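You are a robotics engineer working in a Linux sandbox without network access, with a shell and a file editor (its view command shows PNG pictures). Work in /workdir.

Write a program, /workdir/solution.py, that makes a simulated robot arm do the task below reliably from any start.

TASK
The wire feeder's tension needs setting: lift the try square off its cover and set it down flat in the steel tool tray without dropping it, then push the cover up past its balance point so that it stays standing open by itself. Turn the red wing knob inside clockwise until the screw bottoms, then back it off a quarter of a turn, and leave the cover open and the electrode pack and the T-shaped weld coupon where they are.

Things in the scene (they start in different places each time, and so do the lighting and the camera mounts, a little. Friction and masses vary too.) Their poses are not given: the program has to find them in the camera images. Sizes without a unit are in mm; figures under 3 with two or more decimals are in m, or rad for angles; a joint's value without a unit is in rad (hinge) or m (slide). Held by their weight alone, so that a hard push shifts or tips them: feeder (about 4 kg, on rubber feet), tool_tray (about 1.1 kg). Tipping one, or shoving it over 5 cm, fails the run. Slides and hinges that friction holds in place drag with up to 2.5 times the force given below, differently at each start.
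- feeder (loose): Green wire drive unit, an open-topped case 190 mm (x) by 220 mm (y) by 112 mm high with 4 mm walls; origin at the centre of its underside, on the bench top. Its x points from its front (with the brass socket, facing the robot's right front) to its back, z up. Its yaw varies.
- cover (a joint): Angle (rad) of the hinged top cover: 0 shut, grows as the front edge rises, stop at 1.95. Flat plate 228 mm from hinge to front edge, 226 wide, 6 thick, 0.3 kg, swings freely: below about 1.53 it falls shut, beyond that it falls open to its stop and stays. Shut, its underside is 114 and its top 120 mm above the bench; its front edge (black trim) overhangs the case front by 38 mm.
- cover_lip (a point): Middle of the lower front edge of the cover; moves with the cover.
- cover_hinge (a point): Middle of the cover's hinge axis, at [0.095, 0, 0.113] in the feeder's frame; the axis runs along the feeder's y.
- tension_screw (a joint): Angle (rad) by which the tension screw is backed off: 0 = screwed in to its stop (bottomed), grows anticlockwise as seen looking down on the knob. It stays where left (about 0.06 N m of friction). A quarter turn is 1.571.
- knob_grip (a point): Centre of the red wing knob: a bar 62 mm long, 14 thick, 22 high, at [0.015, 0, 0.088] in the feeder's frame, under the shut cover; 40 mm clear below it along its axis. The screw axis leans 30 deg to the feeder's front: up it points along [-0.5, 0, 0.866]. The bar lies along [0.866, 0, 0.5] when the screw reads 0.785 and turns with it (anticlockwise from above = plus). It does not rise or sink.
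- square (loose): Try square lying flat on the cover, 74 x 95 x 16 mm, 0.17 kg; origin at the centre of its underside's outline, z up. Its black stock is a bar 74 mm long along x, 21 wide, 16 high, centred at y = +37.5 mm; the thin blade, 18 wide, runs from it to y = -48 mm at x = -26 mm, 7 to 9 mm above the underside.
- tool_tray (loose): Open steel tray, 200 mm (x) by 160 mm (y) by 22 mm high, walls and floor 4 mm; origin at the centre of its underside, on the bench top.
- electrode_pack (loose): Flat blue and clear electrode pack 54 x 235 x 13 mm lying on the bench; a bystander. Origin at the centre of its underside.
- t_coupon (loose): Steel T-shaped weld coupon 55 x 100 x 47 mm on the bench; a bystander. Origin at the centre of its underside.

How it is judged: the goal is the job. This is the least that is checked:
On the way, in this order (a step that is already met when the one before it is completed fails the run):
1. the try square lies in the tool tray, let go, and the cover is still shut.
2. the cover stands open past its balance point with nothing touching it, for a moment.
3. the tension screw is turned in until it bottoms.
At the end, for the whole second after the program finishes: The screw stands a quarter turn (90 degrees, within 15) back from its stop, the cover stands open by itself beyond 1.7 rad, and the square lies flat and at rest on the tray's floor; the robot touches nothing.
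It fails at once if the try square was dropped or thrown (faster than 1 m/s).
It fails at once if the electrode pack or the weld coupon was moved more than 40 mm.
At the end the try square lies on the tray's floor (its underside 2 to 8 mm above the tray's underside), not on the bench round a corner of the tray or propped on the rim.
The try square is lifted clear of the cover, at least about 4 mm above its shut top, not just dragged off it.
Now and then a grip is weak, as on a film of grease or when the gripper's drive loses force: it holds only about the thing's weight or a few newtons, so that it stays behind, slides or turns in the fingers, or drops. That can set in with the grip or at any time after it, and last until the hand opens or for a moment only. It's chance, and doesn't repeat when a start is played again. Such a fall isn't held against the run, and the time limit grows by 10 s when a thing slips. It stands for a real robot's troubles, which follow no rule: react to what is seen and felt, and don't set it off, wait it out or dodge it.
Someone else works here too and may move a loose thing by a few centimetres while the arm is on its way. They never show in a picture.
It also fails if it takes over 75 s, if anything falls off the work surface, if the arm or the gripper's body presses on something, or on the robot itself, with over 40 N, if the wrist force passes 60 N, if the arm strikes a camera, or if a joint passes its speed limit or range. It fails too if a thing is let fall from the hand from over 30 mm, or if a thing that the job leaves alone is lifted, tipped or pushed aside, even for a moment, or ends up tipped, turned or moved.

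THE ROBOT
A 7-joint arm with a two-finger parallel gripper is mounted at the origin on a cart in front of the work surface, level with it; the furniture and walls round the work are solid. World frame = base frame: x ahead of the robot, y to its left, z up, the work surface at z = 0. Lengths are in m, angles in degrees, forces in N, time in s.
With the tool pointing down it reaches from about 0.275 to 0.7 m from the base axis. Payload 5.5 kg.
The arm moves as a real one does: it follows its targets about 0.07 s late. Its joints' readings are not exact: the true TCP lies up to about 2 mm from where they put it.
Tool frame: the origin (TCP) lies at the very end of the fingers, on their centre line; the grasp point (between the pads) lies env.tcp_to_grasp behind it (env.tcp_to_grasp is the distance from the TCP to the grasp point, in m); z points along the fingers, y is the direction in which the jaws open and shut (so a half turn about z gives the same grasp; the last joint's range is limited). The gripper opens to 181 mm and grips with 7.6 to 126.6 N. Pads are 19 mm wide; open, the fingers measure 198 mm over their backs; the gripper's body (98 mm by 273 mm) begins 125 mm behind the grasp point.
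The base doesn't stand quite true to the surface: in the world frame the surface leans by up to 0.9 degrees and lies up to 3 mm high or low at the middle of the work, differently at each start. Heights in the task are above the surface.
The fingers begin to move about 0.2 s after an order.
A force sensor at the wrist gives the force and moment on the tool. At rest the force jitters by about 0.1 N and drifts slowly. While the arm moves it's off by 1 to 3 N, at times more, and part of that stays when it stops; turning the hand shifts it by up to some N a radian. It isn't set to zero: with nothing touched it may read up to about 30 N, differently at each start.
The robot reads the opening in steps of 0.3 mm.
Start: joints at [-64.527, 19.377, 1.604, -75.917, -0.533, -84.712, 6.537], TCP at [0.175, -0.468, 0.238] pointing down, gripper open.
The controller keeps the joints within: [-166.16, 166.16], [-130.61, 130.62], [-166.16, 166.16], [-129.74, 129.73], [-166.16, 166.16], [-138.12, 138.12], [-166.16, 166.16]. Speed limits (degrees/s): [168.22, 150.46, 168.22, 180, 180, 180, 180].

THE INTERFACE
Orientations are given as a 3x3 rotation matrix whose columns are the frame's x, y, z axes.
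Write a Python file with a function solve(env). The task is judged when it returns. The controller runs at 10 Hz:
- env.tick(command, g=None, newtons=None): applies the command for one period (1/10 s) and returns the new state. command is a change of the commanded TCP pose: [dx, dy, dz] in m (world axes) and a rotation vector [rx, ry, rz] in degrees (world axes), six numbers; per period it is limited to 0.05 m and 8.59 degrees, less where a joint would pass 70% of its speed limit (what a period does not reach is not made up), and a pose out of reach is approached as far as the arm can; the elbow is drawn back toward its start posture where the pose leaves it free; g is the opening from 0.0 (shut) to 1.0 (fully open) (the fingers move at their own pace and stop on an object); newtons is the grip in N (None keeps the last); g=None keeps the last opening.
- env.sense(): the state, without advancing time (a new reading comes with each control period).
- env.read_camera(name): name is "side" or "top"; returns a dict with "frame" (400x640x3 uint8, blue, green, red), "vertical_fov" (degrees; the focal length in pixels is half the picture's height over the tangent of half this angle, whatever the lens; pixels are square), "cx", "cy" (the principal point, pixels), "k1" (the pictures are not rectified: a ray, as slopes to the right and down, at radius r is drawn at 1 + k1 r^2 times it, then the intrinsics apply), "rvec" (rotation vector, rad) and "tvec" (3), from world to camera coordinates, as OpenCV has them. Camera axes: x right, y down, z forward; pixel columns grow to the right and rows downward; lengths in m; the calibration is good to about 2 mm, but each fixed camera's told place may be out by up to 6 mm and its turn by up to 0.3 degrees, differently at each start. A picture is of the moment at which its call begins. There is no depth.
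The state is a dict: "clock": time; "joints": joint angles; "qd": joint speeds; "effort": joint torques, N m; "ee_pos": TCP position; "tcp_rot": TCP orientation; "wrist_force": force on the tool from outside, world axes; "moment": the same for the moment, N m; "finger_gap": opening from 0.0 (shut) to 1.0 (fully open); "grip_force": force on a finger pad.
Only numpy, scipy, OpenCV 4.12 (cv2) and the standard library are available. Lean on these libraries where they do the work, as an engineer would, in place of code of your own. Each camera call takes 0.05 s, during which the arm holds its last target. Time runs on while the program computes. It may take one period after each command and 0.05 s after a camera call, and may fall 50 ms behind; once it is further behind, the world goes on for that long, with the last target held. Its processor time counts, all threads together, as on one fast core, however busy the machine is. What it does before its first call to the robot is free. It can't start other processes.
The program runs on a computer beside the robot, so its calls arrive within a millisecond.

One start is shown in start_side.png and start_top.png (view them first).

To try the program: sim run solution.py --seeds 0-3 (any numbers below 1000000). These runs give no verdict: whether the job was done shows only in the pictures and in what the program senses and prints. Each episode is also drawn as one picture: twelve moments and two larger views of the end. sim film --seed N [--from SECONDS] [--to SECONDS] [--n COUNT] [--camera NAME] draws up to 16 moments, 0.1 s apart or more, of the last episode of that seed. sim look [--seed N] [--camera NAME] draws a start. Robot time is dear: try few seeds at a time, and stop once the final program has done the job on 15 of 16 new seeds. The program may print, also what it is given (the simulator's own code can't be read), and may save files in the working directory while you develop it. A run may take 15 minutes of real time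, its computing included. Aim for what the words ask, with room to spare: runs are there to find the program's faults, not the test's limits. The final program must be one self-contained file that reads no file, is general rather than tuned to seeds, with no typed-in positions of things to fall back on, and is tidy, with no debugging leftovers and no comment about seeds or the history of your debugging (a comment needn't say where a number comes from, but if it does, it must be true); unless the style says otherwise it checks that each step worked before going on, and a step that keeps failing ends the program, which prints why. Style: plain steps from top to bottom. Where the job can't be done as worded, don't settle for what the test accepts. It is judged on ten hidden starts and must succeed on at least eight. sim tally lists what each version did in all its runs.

View /workdir/start_side.png

View /workdir/start_top.png

```bash
cd /workdir; ls -la; sim --help; nproc; python3 -V
```

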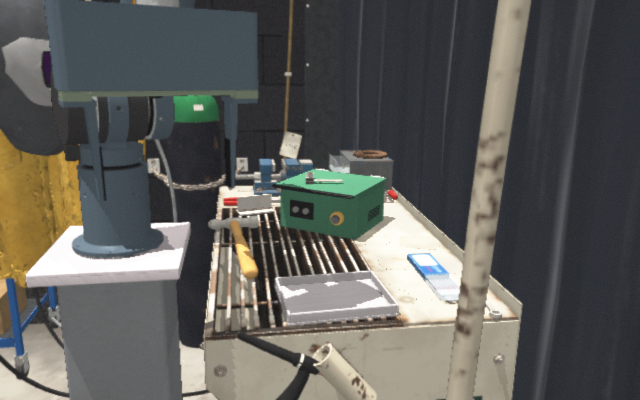

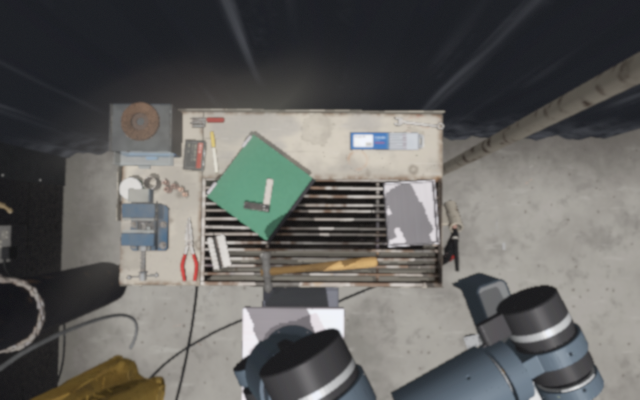

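```text
total 652
drwxr-xr-x  3 agent agent   4096 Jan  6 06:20 .
drwxr-xr-x 23 root  root    4096 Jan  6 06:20 ..
drwxr-xr-x  2 agent agent   4096 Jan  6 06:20 pics
-rw-r--r--  1 agent agent 375728 Jan  1  1970 start_side.png
-rw-r--r--  1 agent agent 275885 Jan  1  1970 start_top.png
usage: sim [-h] {run,look,film,tally} ...

positional arguments:
  {run,look,film,tally}

options:
  -h, --help            show this help message and exit
4
Python 3.13.15
```

```bash
cd /workdir; for c in run look film tally; do sim $c --help; done; ls pics; python3 -c "
import cv2
a=cv2.imread('start_top.png');b=cv2.imread('start_side.png')
cv2.imwrite('pics/zt.png',cv2.resize(a[100:300,180:460],None,fx=5,fy=5,interpolation=cv2.INTER_CUBIC))
cv2.imwrite('pics/zs.png',cv2.resize(b[140:340,200:480],None,fx=5,fy=5,interpolation=cv2.INTER_CUBIC))
"; pip list 2>/dev/null
```

View /workdir/pics/zt.png

View /workdir/pics/zs.png

```text
usage: sim run [-h] [--seeds SEEDS] [--film] program

positional arguments:
  program

options:
  -h, --help     show this help message and exit
  --seeds SEEDS
  --film
usage: sim look [-h] [--seed SEED] [--camera CAMERA]

options:
  -h, --help       show this help message and exit
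  --seed SEED
  --camera CAMERA
usage: sim film [-h] [--seed SEED] [--from START] [--to STOP] [--n N]
                [--camera CAMERA]

options:
  -h, --help       show this help message and exit
  --seed SEED
  --from START
  --to STOP
  --n N
  --camera CAMERA
usage: sim tally [-h] [program]

positional arguments:
  program

options:
  -h, --help  show this help message and exit
```

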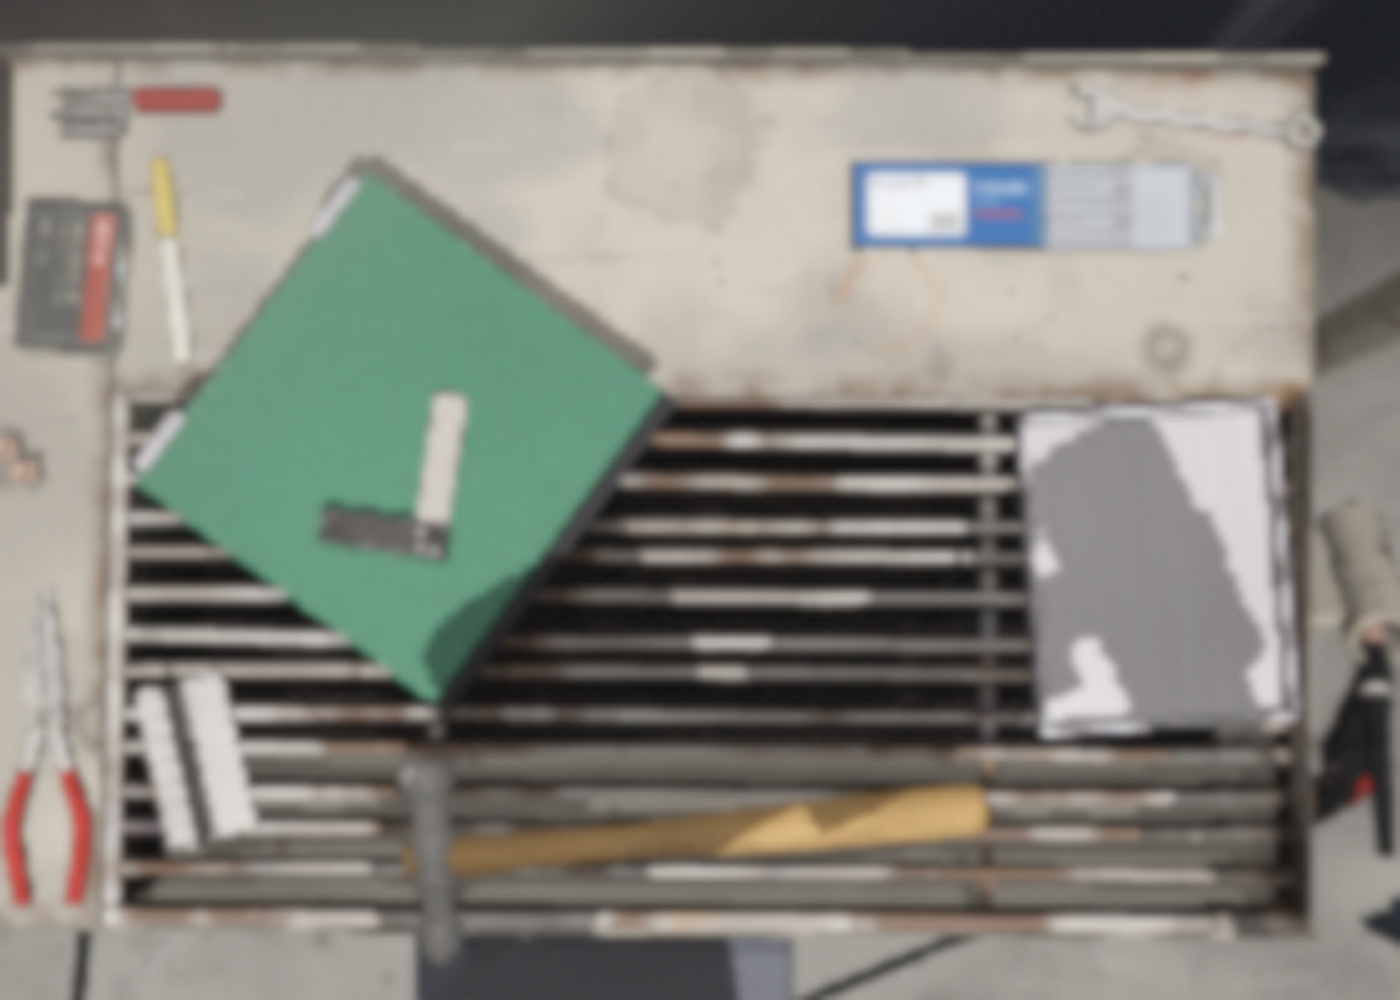

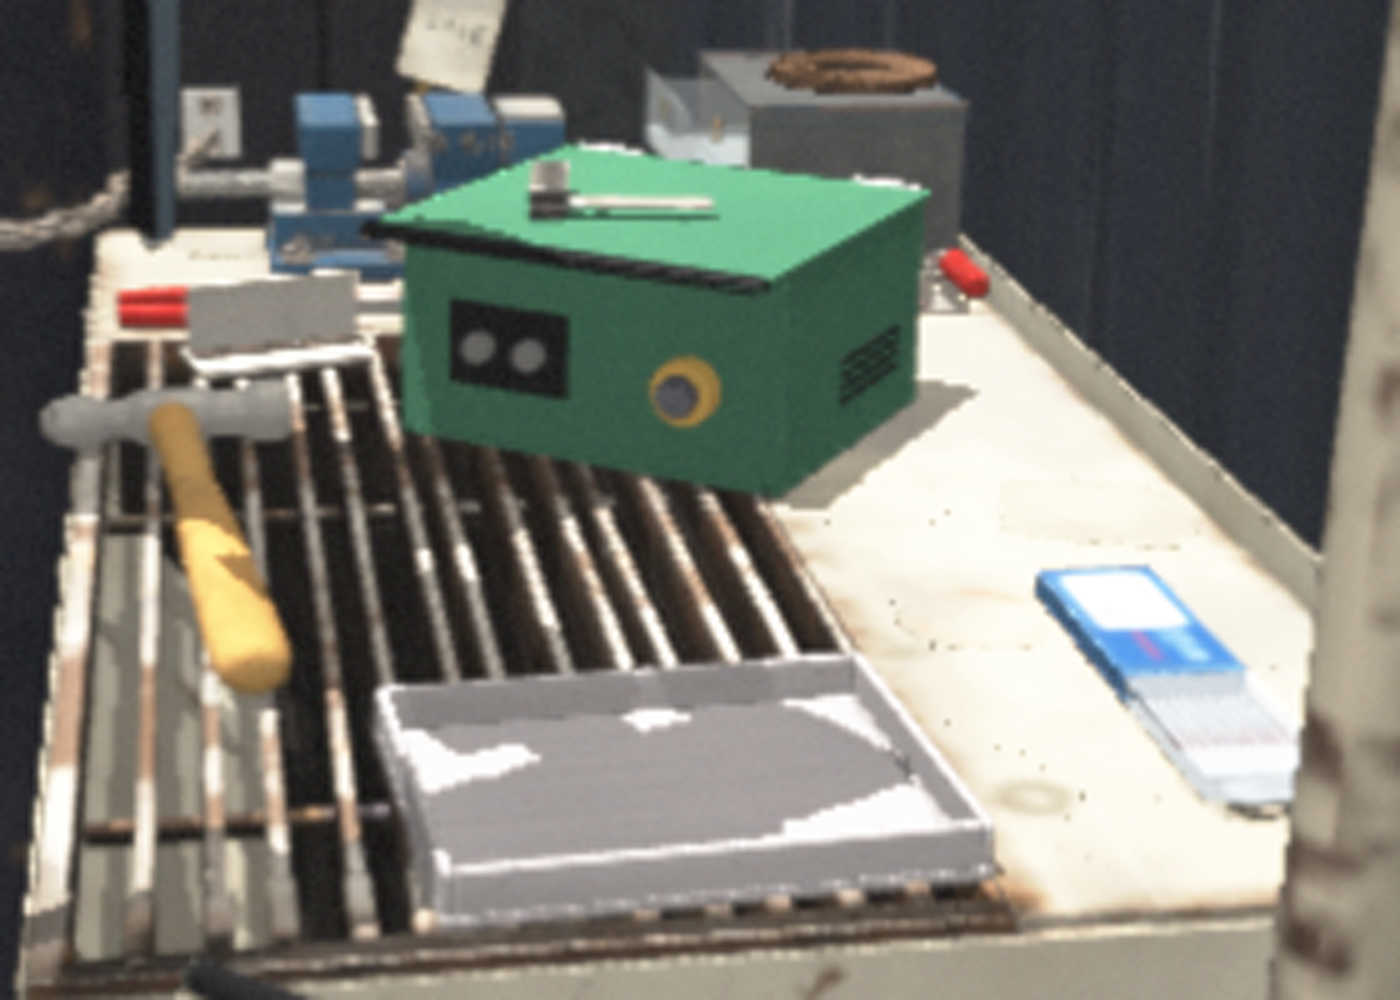

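```bash
cd /workdir; mkdir -p data; cat > cap.py <<'E'
import numpy as np, pickle, time, os, glob
def solve(env):
    s=env.sense()
    d={'s':s,'top':env.read_camera('top'),'side':env.read_camera('side'),'top2':env.read_camera('top')}
    n=int(abs(d['top']['tvec'][0])*1e6)
    pickle.dump(d,open(f'/workdir/data/cap_{n}.pkl','wb'))
    print(n, env.tcp_to_grasp, [a for a in dir(env) if a[0]!='_'])
    print(s)
    for c in('top','side'): print({k:v for k,v in d[c].items() if k!='frame'})
E
time sim run cap.py --seeds 0-7; ls data pics
```

```text
seed 0: ran (1.45 s)
  peaks (forces smoothed over 0.04 s; joint_speed as a share of its limit): {'wrist_N': 0.03, 'joint_speed': 0.0}
  printed:
    43980 0.0115 ['MotionError', 'read_camera', 'sense', 'tcp_to_grasp', 'tick']
    {'clock': 0.0, 'joints': array([-64.52758332,  19.40364125,   1.61144528, -75.94738717,
            -0.52735529, -84.71526534,   6.5398412 ]), 'qd': array([-9.46166361e-02, -3.48644005e-02, -7.19272342e-02,  3.55121418e-05,
            6.31009093e-02,  1.57046013e-01,  1.72865604e-02]), 'effort': array([-3.09645882e-01, -7.07994698e+01, -3.36038006e+00,  2.57873507e+01,
           -1.73908709e+00,  3.74981697e-02,  6.40963356e-03]), 'ee_pos': array([ 0.17505643, -0.46803073,  0.23806044]), 'tcp_rot': array([[ 3.50234303e-01, -9.36662072e-01, -3.08807512e-04],
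           [-9.36661543e-01, -3.50234434e-01,  9.97710155e-04],
           [-1.04267229e-03, -6.01842002e-05, -9.99999455e-01]]), 'wrist_force': array([  4.39632971,   8.28218376, -13.86196844]), 'moment': array([ 0.26905722, -0.0170657 ,  0.07239412]), 'grip_force': 0.0, 'finger_gap': 0.9998838752488388}
    {'vertical_fov': 48.754823573200056, 'cx': 318.2574166340321, 'cy': 197.45043414550443, 'k1': -0.009563564648384397, 'rvec': array([ 2.19329491, -2.18781276,  0.05186544]), 'tvec': array([-0.04398089,  0.52165564,  1.38661652])}
    {'vertical_fov': 39.70632628712245, 'cx': 332.3324209978324, 'cy': 203.4809832960931, 'k1': 0.062208125519705074, 'rvec': array([ 1.82190944, -0.19870814,  0.11723907]), 'tvec': array([-0.50135194,  0.11872534,  1.30931577])}
seed 1: ran (1.45 s)
  peaks (forces smoothed over 0.04 s; joint_speed as a share of its limit): {'wrist_N': 0.03, 'joint_speed': 0.0}
  printed:
    51195 0.0115 ['MotionError', 'read_camera', 'sense', 'tcp_to_grasp', 'tick']
    {'clock': 0.0, 'joints': array([-64.52658841,  19.40538877,   1.60878158, -75.94888547,
            -0.52717706, -84.71113439,   6.53678834]), 'qd': array([-0.07282358, -0.00391145,  0.09865347,  0.09388478,  0.04928289,
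            0.04720186,  0.04688126]), 'effort': array([ 5.71757365e-01, -5.49975066e+01, -2.97820488e+00,  2.57701864e+01,
           -1.65118021e+00,  2.97981952e-02,  6.47763439e-03]), 'ee_pos': array([ 0.17505038, -0.46804688,  0.23803806]), 'tcp_rot': array([[ 3.50259345e-01, -9.36652707e-01, -3.12174868e-04],
           [-9.36652197e-01, -3.50259481e-01,  9.79102193e-04],
           [-1.02642093e-03, -5.05404173e-05, -9.99999472e-01]]), 'wrist_force': array([ 1.18706113, -8.01511684, -3.57771943]), 'moment': array([ 0.02355196, -0.01402242,  0.01493124]), 'grip_force': 0.0, 'finger_gap': 0.9998838752488388}
    {'vertical_fov': 48.754823573200056, 'cx': 318.2574166340321, 'cy': 197.45043414550443, 'k1': -0.009563564648384397, 'rvec': array([ 2.19484793, -2.2373312 ,  0.02745725]), 'tvec': array([-0.05119544,  0.48826909,  1.39706255])}
    {'vertical_fov': 39.70632628712245, 'cx': 332.3324209978324, 'cy': 203.4809832960931, 'k1': 0.062208125519705074, 'rvec': array([ 1.86815602, -0.18898286,  0.10556123]), 'tvec': array([-0.50557551,  0.09371466,  1.31751721])}
seed 2: ran (1.45 s)
  peaks (forces smoothed over 0.04 s; joint_speed as a share of its limit): {'wrist_N': 0.04, 'joint_speed': 0.0}
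  printed:
    39843 0.0115 ['MotionError', 'read_camera', 'sense', 'tcp_to_grasp', 'tick']
    {'clock': 0.0, 'joints': array([-64.52385601,  19.40530297,   1.61043867, -75.94753736,
            -0.52852377, -84.70996968,   6.53784513]), 'qd': array([ 0.05472408,  0.02874618,  0.05285834, -0.06855261,  0.06700106,
            0.01975079,  0.00254275]), 'effort': array([-5.14452985e-01, -5.47283253e+01, -3.45464999e+00,  2.57917166e+01,
           -1.75622084e+00,  4.08114567e-02, -1.16392581e-03]), 'ee_pos': array([ 0.17508733, -0.46805949,  0.23804717]), 'tcp_rot': array([[ 3.50314139e-01, -9.36632218e-01, -3.03852057e-04],
           [-9.36631755e-01, -3.50314268e-01,  9.32149249e-04],
           [-9.79524729e-04, -4.19475758e-05, -9.99999519e-01]]), 'wrist_force': array([ -0.33020027,  -2.95603331, -11.92776066]), 'moment': array([ 0.07066963, -0.17325302,  0.03903394]), 'grip_force': 0.0, 'finger_gap': 0.9998838752488388}
    {'vertical_fov': 48.754823573200056, 'cx': 318.2574166340321, 'cy': 197.45043414550443, 'k1': -0.009563564648384397, 'rvec': array([ 2.15401697, -2.21922783,  0.04435947]), 'tvec': array([-0.03984363,  0.50707383,  1.40850557])}
    {'vertical_fov': 39.70632628712245, 'cx': 332.3324209978324, 'cy': 203.4809832960931, 'k1': 0.062208125519705074, 'rvec': array([ 1.82018999, -0.18302237,  0.1174104 ]), 'tvec': array([-0.51279382,  0.13007991,  1.31330974])}
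seed 3: ran (1.45 s)
  peaks (forces smoothed over 0.04 s; joint_speed as a share of its limit): {'wrist_N': 0.06, 'joint_speed': 0.0}
  printed:
    49542 0.0115 ['MotionError', 'read_camera', 'sense', 'tcp_to_grasp', 'tick']
    {'clock': 0.0, 'joints': array([-64.52516906,  19.4053882 ,   1.60934832, -75.94760302,
            -0.52465367, -84.71178266,   6.53830274]), 'qd': array([ 0.00497339,  0.05535705,  0.00181232, -0.07348122, -0.02596377,
           -0.02424431,  0.01249107]), 'effort': array([-7.98259718e-01, -7.19210038e+01, -3.78507114e+00,  2.57006558e+01,
           -1.79883949e+00, -1.07060621e-02,  7.76190205e-03]), 'ee_pos': array([ 0.17508723, -0.46803749,  0.23804266]), 'tcp_rot': array([[ 3.50262541e-01, -9.36651527e-01, -2.65162557e-04],
           [-9.36651008e-01, -3.50262627e-01,  9.90567896e-04],
           [-1.02069347e-03, -9.85940514e-05, -9.99999474e-01]]), 'wrist_force': array([3.94555891, 0.07092498, 0.53798484]), 'moment': array([-0.00687293, -0.05577705,  0.02513995]), 'grip_force': 0.0, 'finger_gap': 0.9998838752488388}
    {'vertical_fov': 48.754823573200056, 'cx': 318.2574166340321, 'cy': 197.45043414550443, 'k1': -0.009563564648384397, 'rvec': array([ 2.17737369, -2.20507485,  0.04992167]), 'tvec': array([-0.04954252,  0.50070267,  1.40162468])}
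    {'vertical_fov': 39.70632628712245, 'cx': 332.3324209978324, 'cy': 203.4809832960931, 'k1': 0.062208125519705074, 'rvec': array([ 1.84936096, -0.14847552,  0.17210706]), 'tvec': array([-0.51523107,  0.06831548,  1.31067567])}
seed 4: ran (1.45 s)
  peaks (forces smoothed over 0.04 s; joint_speed as a share of its limit): {'wrist_N': 0.05, 'joint_speed': 0.0}
  printed:
    47775 0.0115 ['MotionError', 'read_camera', 'sense', 'tcp_to_grasp', 'tick']
    {'clock': 0.0, 'joints': array([-64.52617341,  19.40550855,   1.60947704, -75.94640948,
            -0.52681911, -84.71199745,   6.53496466]), 'qd': array([-0.02864104, -0.03760599, -0.04278282,  0.01861318,  0.03014049,
            0.00334078,  0.01149529]), 'effort': array([ 4.89008554e-01, -7.15367287e+01, -3.08587742e+00,  2.57392248e+01,
           -1.67126013e+00,  1.49563524e-02, -2.70337051e-03]), 'ee_pos': array([ 0.17506868, -0.46805577,  0.23805121]), 'tcp_rot': array([[ 3.50305766e-01, -9.36635353e-01, -2.91146008e-04],
           [-9.36634863e-01, -3.50305881e-01,  9.60457883e-04],
           [-1.00158897e-03, -6.37564332e-05, -9.99999496e-01]]), 'wrist_force': array([-9.91803357, -0.90847543, -2.9546746 ]), 'moment': array([-0.03350286,  0.26453021,  0.08735287]), 'grip_force': 0.0, 'finger_gap': 0.9998838752488388}
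    {'vertical_fov': 48.754823573200056, 'cx': 318.2574166340321, 'cy': 197.45043414550443, 'k1': -0.009563564648384397, 'rvec': array([ 2.16592807, -2.23781292,  0.0643205 ]), 'tvec': array([-0.04777518,  0.52828882,  1.38105554])}
    {'vertical_fov': 39.70632628712245, 'cx': 332.3324209978324, 'cy': 203.4809832960931, 'k1': 0.062208125519705074, 'rvec': array([ 1.85005182, -0.17109616,  0.14683792]), 'tvec': array([-0.52129382,  0.10997462,  1.30722037])}
seed 5: ran (1.45 s)
  peaks (forces smoothed over 0.04 s; joint_speed as a share of its limit): {'wrist_N': 0.03, 'joint_speed': 0.0}
  printed:
    48314 0.0115 ['MotionError', 'read_camera', 'sense', 'tcp_to_grasp', 'tick']
    {'clock': 0.0, 'joints': array([-64.52525992,  19.40333889,   1.60947646, -75.95007822,
            -0.52627421, -84.71413432,   6.5345119 ]), 'qd': array([-0.04295478, -0.08045194,  0.02905669, -0.01937137,  0.03800294,
           -0.08137396, -0.05748605]), 'effort': array([-4.79653919e-01, -7.04097519e+01, -3.37334239e+00,  2.58082934e+01,
           -2.40199147e+00,  6.24492675e-02,  9.29765132e-03]), 'ee_pos': array([ 0.17505958, -0.46801071,  0.23804702]), 'tcp_rot': array([[ 3.50327806e-01, -9.36627103e-01, -3.12460412e-04],
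           [-9.36626549e-01, -3.50327939e-01,  1.02084291e-03],
           [-1.06561275e-03, -6.49709401e-05, -9.99999430e-01]]), 'wrist_force': array([ 1.82552969, -9.71614209, -1.92500702]), 'moment': array([-0.66118687, -0.0638092 , -0.28378938]), 'grip_force': 0.0, 'finger_gap': 0.9998838752488388}
    {'vertical_fov': 48.754823573200056, 'cx': 318.2574166340321, 'cy': 197.45043414550443, 'k1': -0.009563564648384397, 'rvec': array([ 2.16285951, -2.20700477,  0.05767976]), 'tvec': array([-0.04831409,  0.51190376,  1.40239607])}
    {'vertical_fov': 39.70632628712245, 'cx': 332.3324209978324, 'cy': 203.4809832960931, 'k1': 0.062208125519705074, 'rvec': array([ 1.82369864, -0.16983719,  0.09812124]), 'tvec': array([-0.49443966,  0.11377305,  1.32544518])}
seed 6: ran (1.45 s)
  peaks (forces smoothed over 0.04 s; joint_speed as a share of its limit): {'wrist_N': 0.02, 'joint_speed': 0.0}
  printed:
    77143 0.0115 ['MotionError', 'read_camera', 'sense', 'tcp_to_grasp', 'tick']
    {'clock': 0.0, 'joints': array([-64.52813898,  19.40325333,   1.60895438, -75.94835199,
            -0.52930027, -84.71023532,   6.53716581]), 'qd': array([ 0.00594635, -0.0464534 , -0.02307366,  0.00213881,  0.01092197,
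            0.0163252 ,  0.00776451]), 'effort': array([ 3.71232381e-01, -7.08572683e+01, -3.04460846e+00,  3.46506351e+01,
           -1.68032958e+00,  4.36281210e-02,  1.55480880e-03]), 'ee_pos': array([ 0.17503098, -0.46807244,  0.23806208]), 'tcp_rot': array([[ 3.50233636e-01, -9.36662319e-01, -3.16724898e-04],
           [-9.36661880e-01, -3.50233779e-01,  9.06845902e-04],
           [-9.60336143e-04, -2.09437991e-05, -9.99999539e-01]]), 'wrist_force': array([-4.25410098, 11.07469815,  1.21896198]), 'moment': array([ 0.34716636,  0.16928758, -0.32480229]), 'grip_force': 0.0, 'finger_gap': 0.9998838752488388}
    {'vertical_fov': 48.754823573200056, 'cx': 318.2574166340321, 'cy': 197.45043414550443, 'k1': -0.009563564648384397, 'rvec': array([ 2.22434327, -2.17218443,  0.0357133 ]), 'tvec': array([-0.0771438 ,  0.49898727,  1.41791795])}
    {'vertical_fov': 39.70632628712245, 'cx': 332.3324209978324, 'cy': 203.4809832960931, 'k1': 0.062208125519705074, 'rvec': array([ 1.84893008, -0.17851085,  0.12648998]), 'tvec': array([-0.50594778,  0.10787049,  1.32428132])}
seed 7: ran (1.45 s)
  peaks (forces smoothed over 0.04 s; joint_speed as a share of its limit): {'wrist_N': 0.03, 'joint_speed': 0.0}
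  printed:
    72935 0.0115 ['MotionError', 'read_camera', 'sense', 'tcp_to_grasp', 'tick']
    {'clock': 0.0, 'joints': array([-64.52688371,  19.40537058,   1.60938243, -75.95063391,
            -0.52644621, -84.71354395,   6.53709607]), 'qd': array([ 0.00316873,  0.00893244,  0.06683206, -0.05968204,  0.03212655,
            0.0370048 , -0.04429857]), 'effort': array([-7.57297017e-01, -5.47513951e+01, -3.58872739e+00,  2.57963522e+01,
           -2.44596543e+00,  3.48481965e-02,  6.91552199e-03]), 'ee_pos': array([ 0.17504302, -0.46801374,  0.23802622]), 'tcp_rot': array([[ 3.50257892e-01, -9.36653244e-01, -3.30552655e-04],
           [-9.36652657e-01, -3.50258043e-01,  1.05073559e-03],
           [-1.09995362e-03, -5.84154092e-05, -9.99999393e-01]]), 'wrist_force': array([ 2.33799537, -7.76795432,  0.84022559]), 'moment': array([-0.19071547, -0.05863215, -0.06273309]), 'grip_force': 0.0, 'finger_gap': 0.9998838752488388}
    {'vertical_fov': 48.754823573200056, 'cx': 318.2574166340321, 'cy': 197.45043414550443, 'k1': -0.009563564648384397, 'rvec': array([ 2.18950799, -2.22401831,  0.06410017]), 'tvec': array([-0.0729356 ,  0.49788305,  1.38184553])}
    {'vertical_fov': 39.70632628712245, 'cx': 332.3324209978324, 'cy': 203.4809832960931, 'k1': 0.062208125519705074, 'rvec': array([ 1.81245034, -0.14612367,  0.15104553]), 'tvec': array([-0.50319246,  0.09401253,  1.32644562])}
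8 run
data:
cap_39843.pkl
cap_43980.pkl
cap_47775.pkl
cap_48314.pkl
cap_49542.pkl
cap_51195.pkl
cap_72935.pkl
cap_77143.pkl

pics:
zs.png
zt.png

real	0m45.421s
user	0m0.037s
sys	0m0.018s
```

```bash
cd /workdir; i=0; for n in 43980 51195 39843 49542 47775 48314 77143 72935; do mv data/cap_$n.pkl data/s$i.pkl; i=$((i+1)); done
cat > v.py <<'E'
import pickle,cv2,numpy as np
T=[];S=[]
for i in range(8):
    d=pickle.load(open(f'data/s{i}.pkl','rb'))
    T.append(cv2.resize(d['top']['frame'][90:310,170:480],None,fx=2,fy=2,interpolation=cv2.INTER_CUBIC))
    S.append(cv2.resize(d['side']['frame'][130:350,190:500],None,fx=2,fy=2,interpolation=cv2.INTER_CUBIC))
    for c in('top','side'):
        R=cv2.Rodrigues(d[c]['rvec'])[0];print(c,-R.T@d[c]['tvec'])
T.append(T[0]*0);S.append(S[0]*0)
for n,L in(('T',T),('S',S)): cv2.imwrite(f'pics/all{n}.png',np.vstack([np.hstack(L[k:k+3]) for k in(0,3,6)]))
E
python3 v.py
```

View /workdir/pics/allT.png

View /workdir/pics/allS.png

```text
top [ 0.44582853 -0.05244294  1.41253352]
side [ 0.25874256 -1.31136872  0.43945605]
top [ 0.46269475 -0.05018614  1.40577608]
side [ 0.28208235 -1.30227611  0.47407498]
top [ 0.42772576 -0.07378642  1.43325   ]
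side [ 0.28008153 -1.31248496  0.45121872]
top [ 0.42550553 -0.0654556   1.42561214]
side [ 0.25145988 -1.31214163  0.45061408]
top [ 0.4597918  -0.04942064  1.40528824]
side [ 0.26943049 -1.30013391  0.47929718]
top [ 0.42224771 -0.07139981  1.43097987]
side [ 0.28728945 -1.31862573  0.43921608]
top [ 0.44496385 -0.07541523  1.43587969]
side [ 0.26653898 -1.31395046  0.47310821]
top [ 0.43669938 -0.05949912  1.40301736]
side [ 0.25737425 -1.33195882  0.42560921]
```

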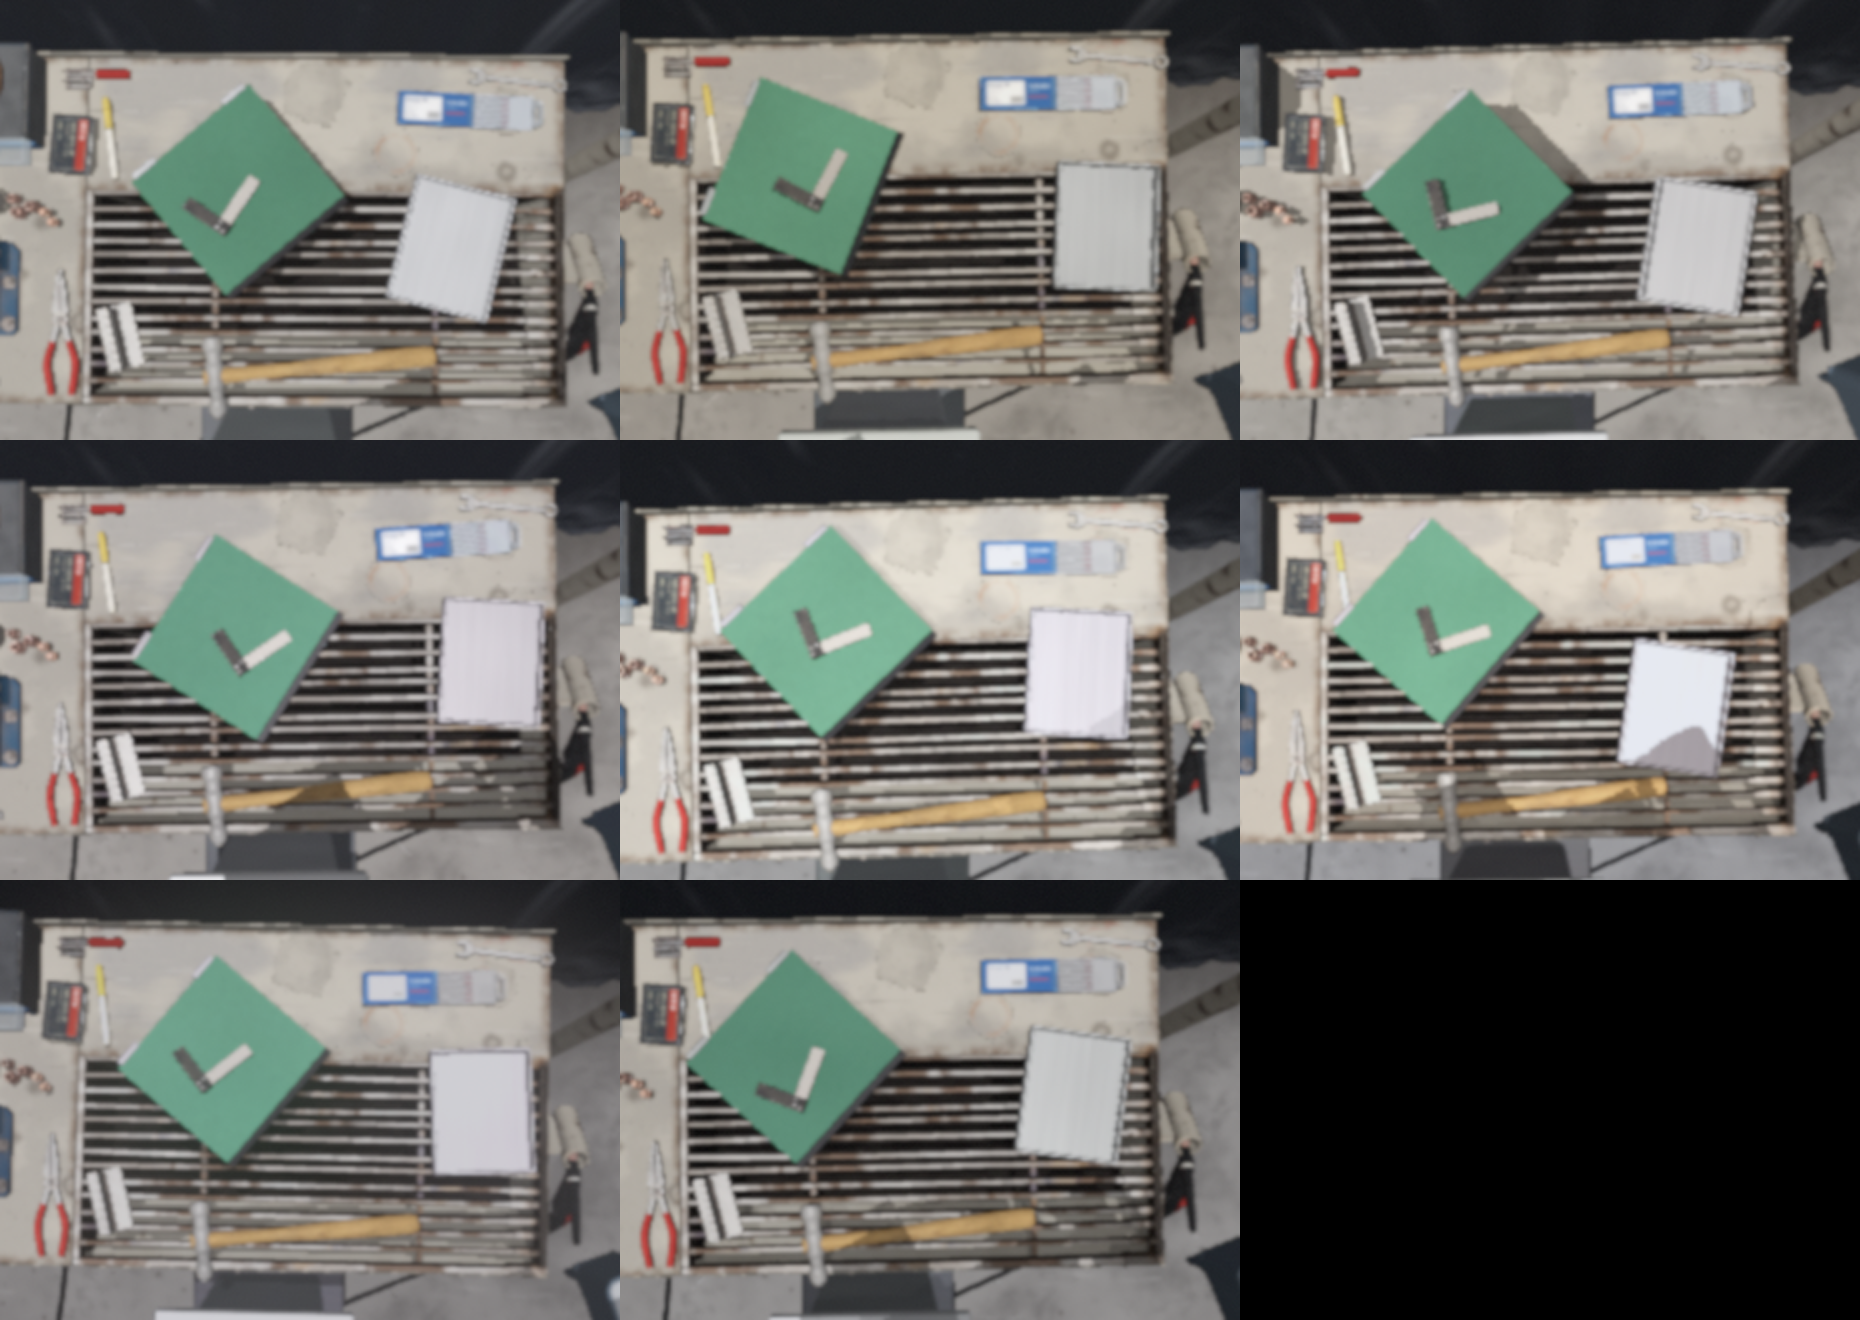

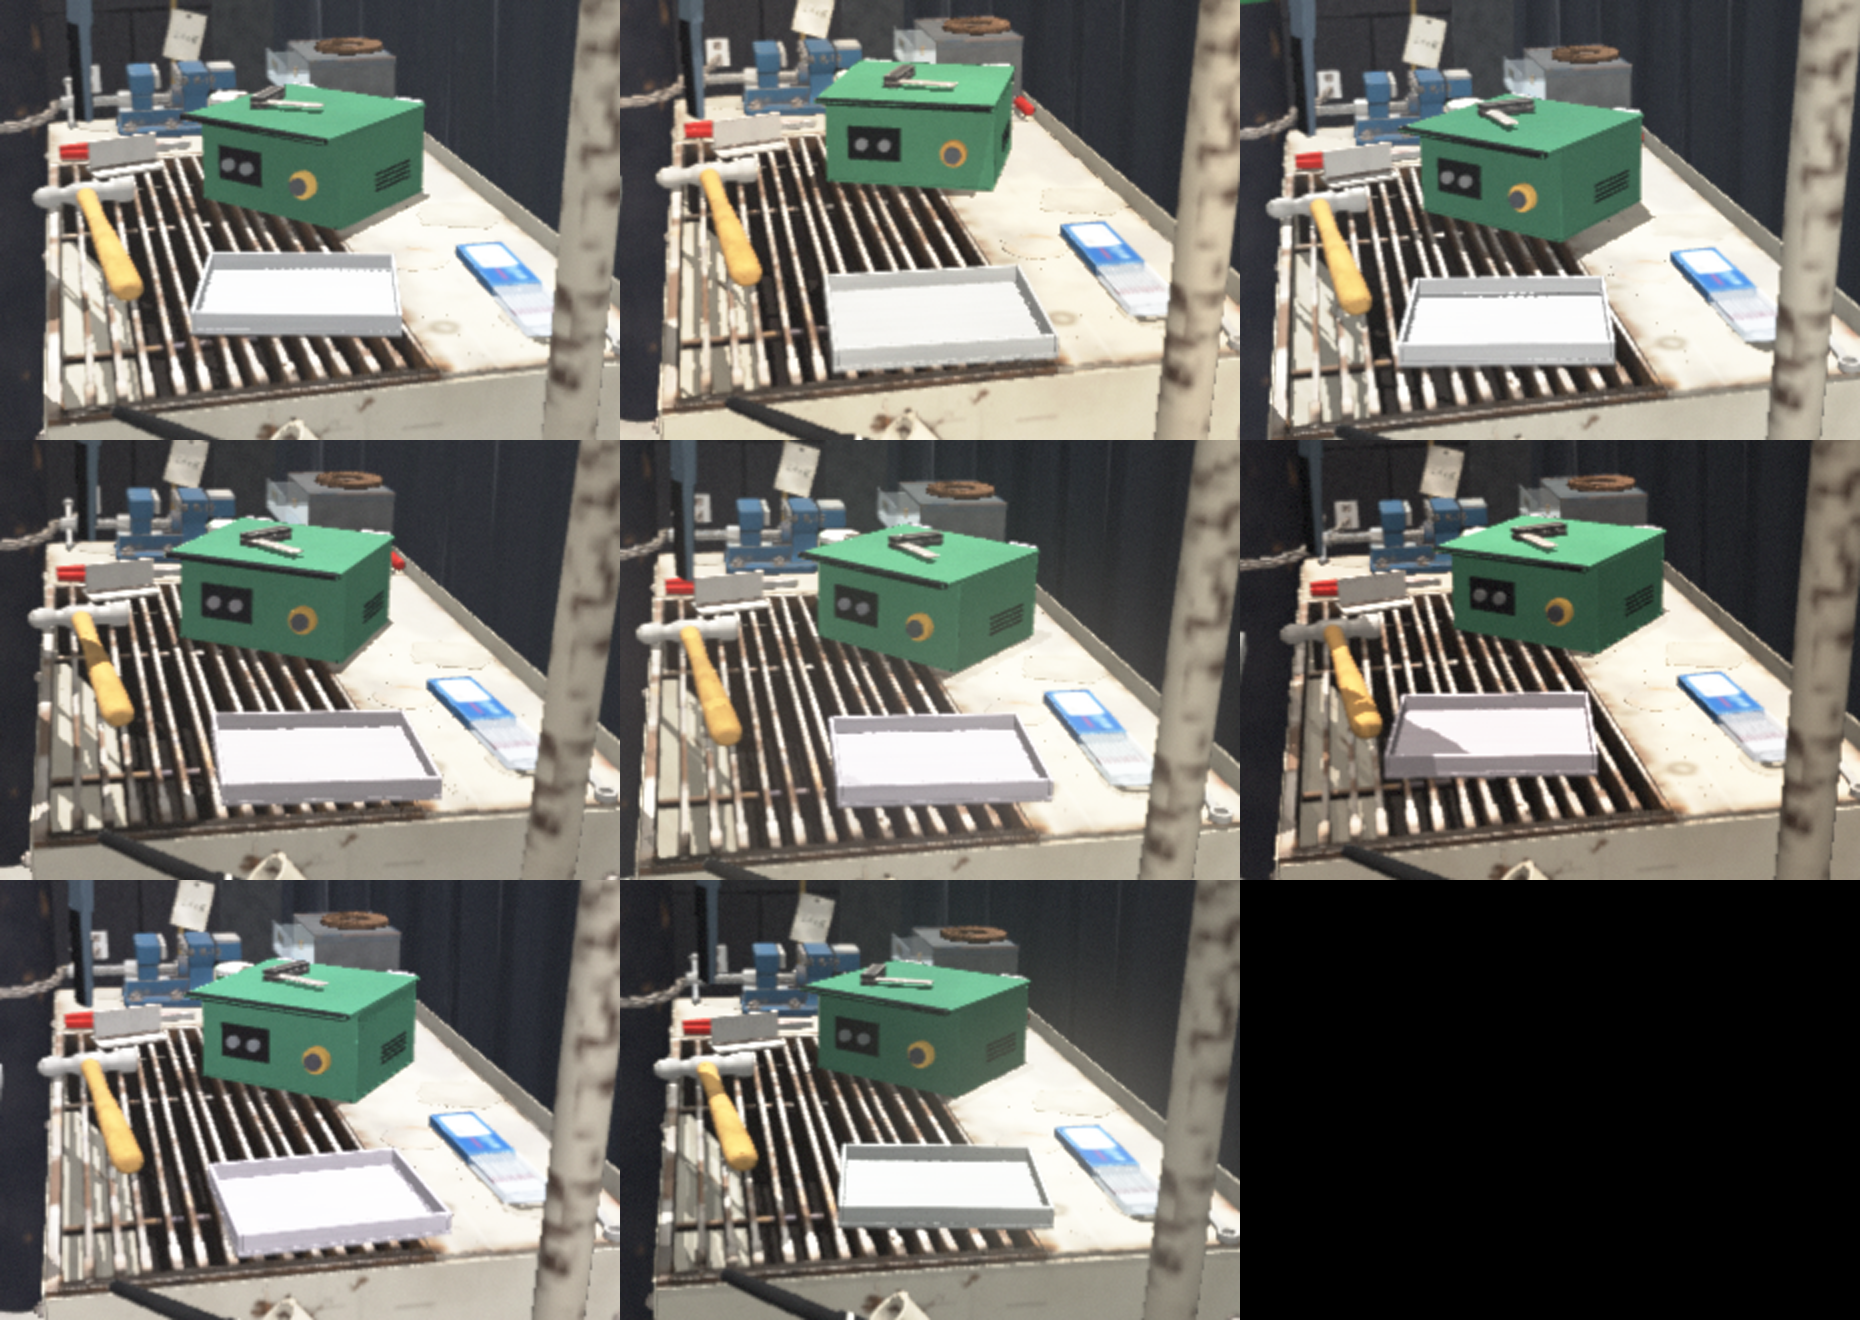

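```bash
cd /workdir; cat > v2.py <<'E'
import pickle,cv2,numpy as np
def proj(c,P):
    f=200/np.tan(np.radians(c['vertical_fov'])/2)
    Q=P@cv2.Rodrigues(c['rvec'])[0].T+c['tvec'];s=Q[...,:2]/Q[...,2:]
    return s*(1+c['k1']*(s**2).sum(-1,keepdims=True))*f+[c['cx'],c['cy']]
L=[];M=[]
for i in range(8):
    d=pickle.load(open(f'data/s{i}.pkl','rb'));c=d['top']
    fr=c['frame'].astype(np.float32)
    b,g,r=cv2.split(fr); gr=(g-(r+b)/2)/(g+10)
    X,Y=np.meshgrid(np.arange(.3,.76,.001),np.arange(-.1,.36,.001),indexing='ij')
    uv=proj(c,np.dstack([X,Y,X*0+.12])).astype(np.float32)
    o=cv2.remap(c['frame'],uv[...,0],uv[...,1],1);G=cv2.remap(gr,uv[...,0],uv[...,1],1)
    lev=np.median(G[G>.15])
    m=(G>lev/2).astype(np.uint8);cs,_=cv2.findContours(m,0,1);cn=max(cs,key=cv2.contourArea)
    print(i,lev,cv2.minAreaRect(cn))
    L.append(o[::-1,::-1])
    M.append(cv2.resize(np.hstack([np.clip(128+(b-r)/(b+r+10)*1500,0,255)[60:340,100:500]]).astype(np.uint8),None,fx=1.15,fy=1.15))
cv2.imwrite('pics/o.png',np.vstack([np.hstack(L[:4]),np.hstack(L[4:])]))
cv2.imwrite('pics/o2.png',np.vstack([np.hstack(M[:4]),np.hstack(M[4:])]))
E
python3 v2.py
```

View /workdir/pics/o.png

View /workdir/pics/o2.png

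```text
0 0.24198343 ((145.5411834716797, 253.4647216796875), (219.208251953125, 232.33251953125), 49.39870071411133)
1 0.24920203 ((211.10963439941406, 245.04266357421875), (223.22361755371094, 229.72039794921875), 22.81598663330078)
2 0.2465983 ((149.044189453125, 236.3391571044922), (220.66168212890625, 234.08145141601562), 47.47005081176758)
3 0.22015089 ((136.9346923828125, 223.17404174804688), (221.0565185546875, 230.31069946289062), 33.219478607177734)
4 0.22131905 ((168.96556091308594, 260.0582275390625), (217.7516326904297, 229.63955688476562), 47.94404602050781)
5 0.22904056 ((191.82373046875, 257.2392578125), (217.91029357910156, 230.31436157226562), 41.905941009521484)
6 0.21319352 ((149.6163330078125, 247.41336059570312), (222.26644897460938, 231.20213317871094), 39.289405822753906)
7 0.2331081 ((201.29302978515625, 249.46197509765625), (218.8380889892578, 231.10317993164062), 43.3153190612793)
```

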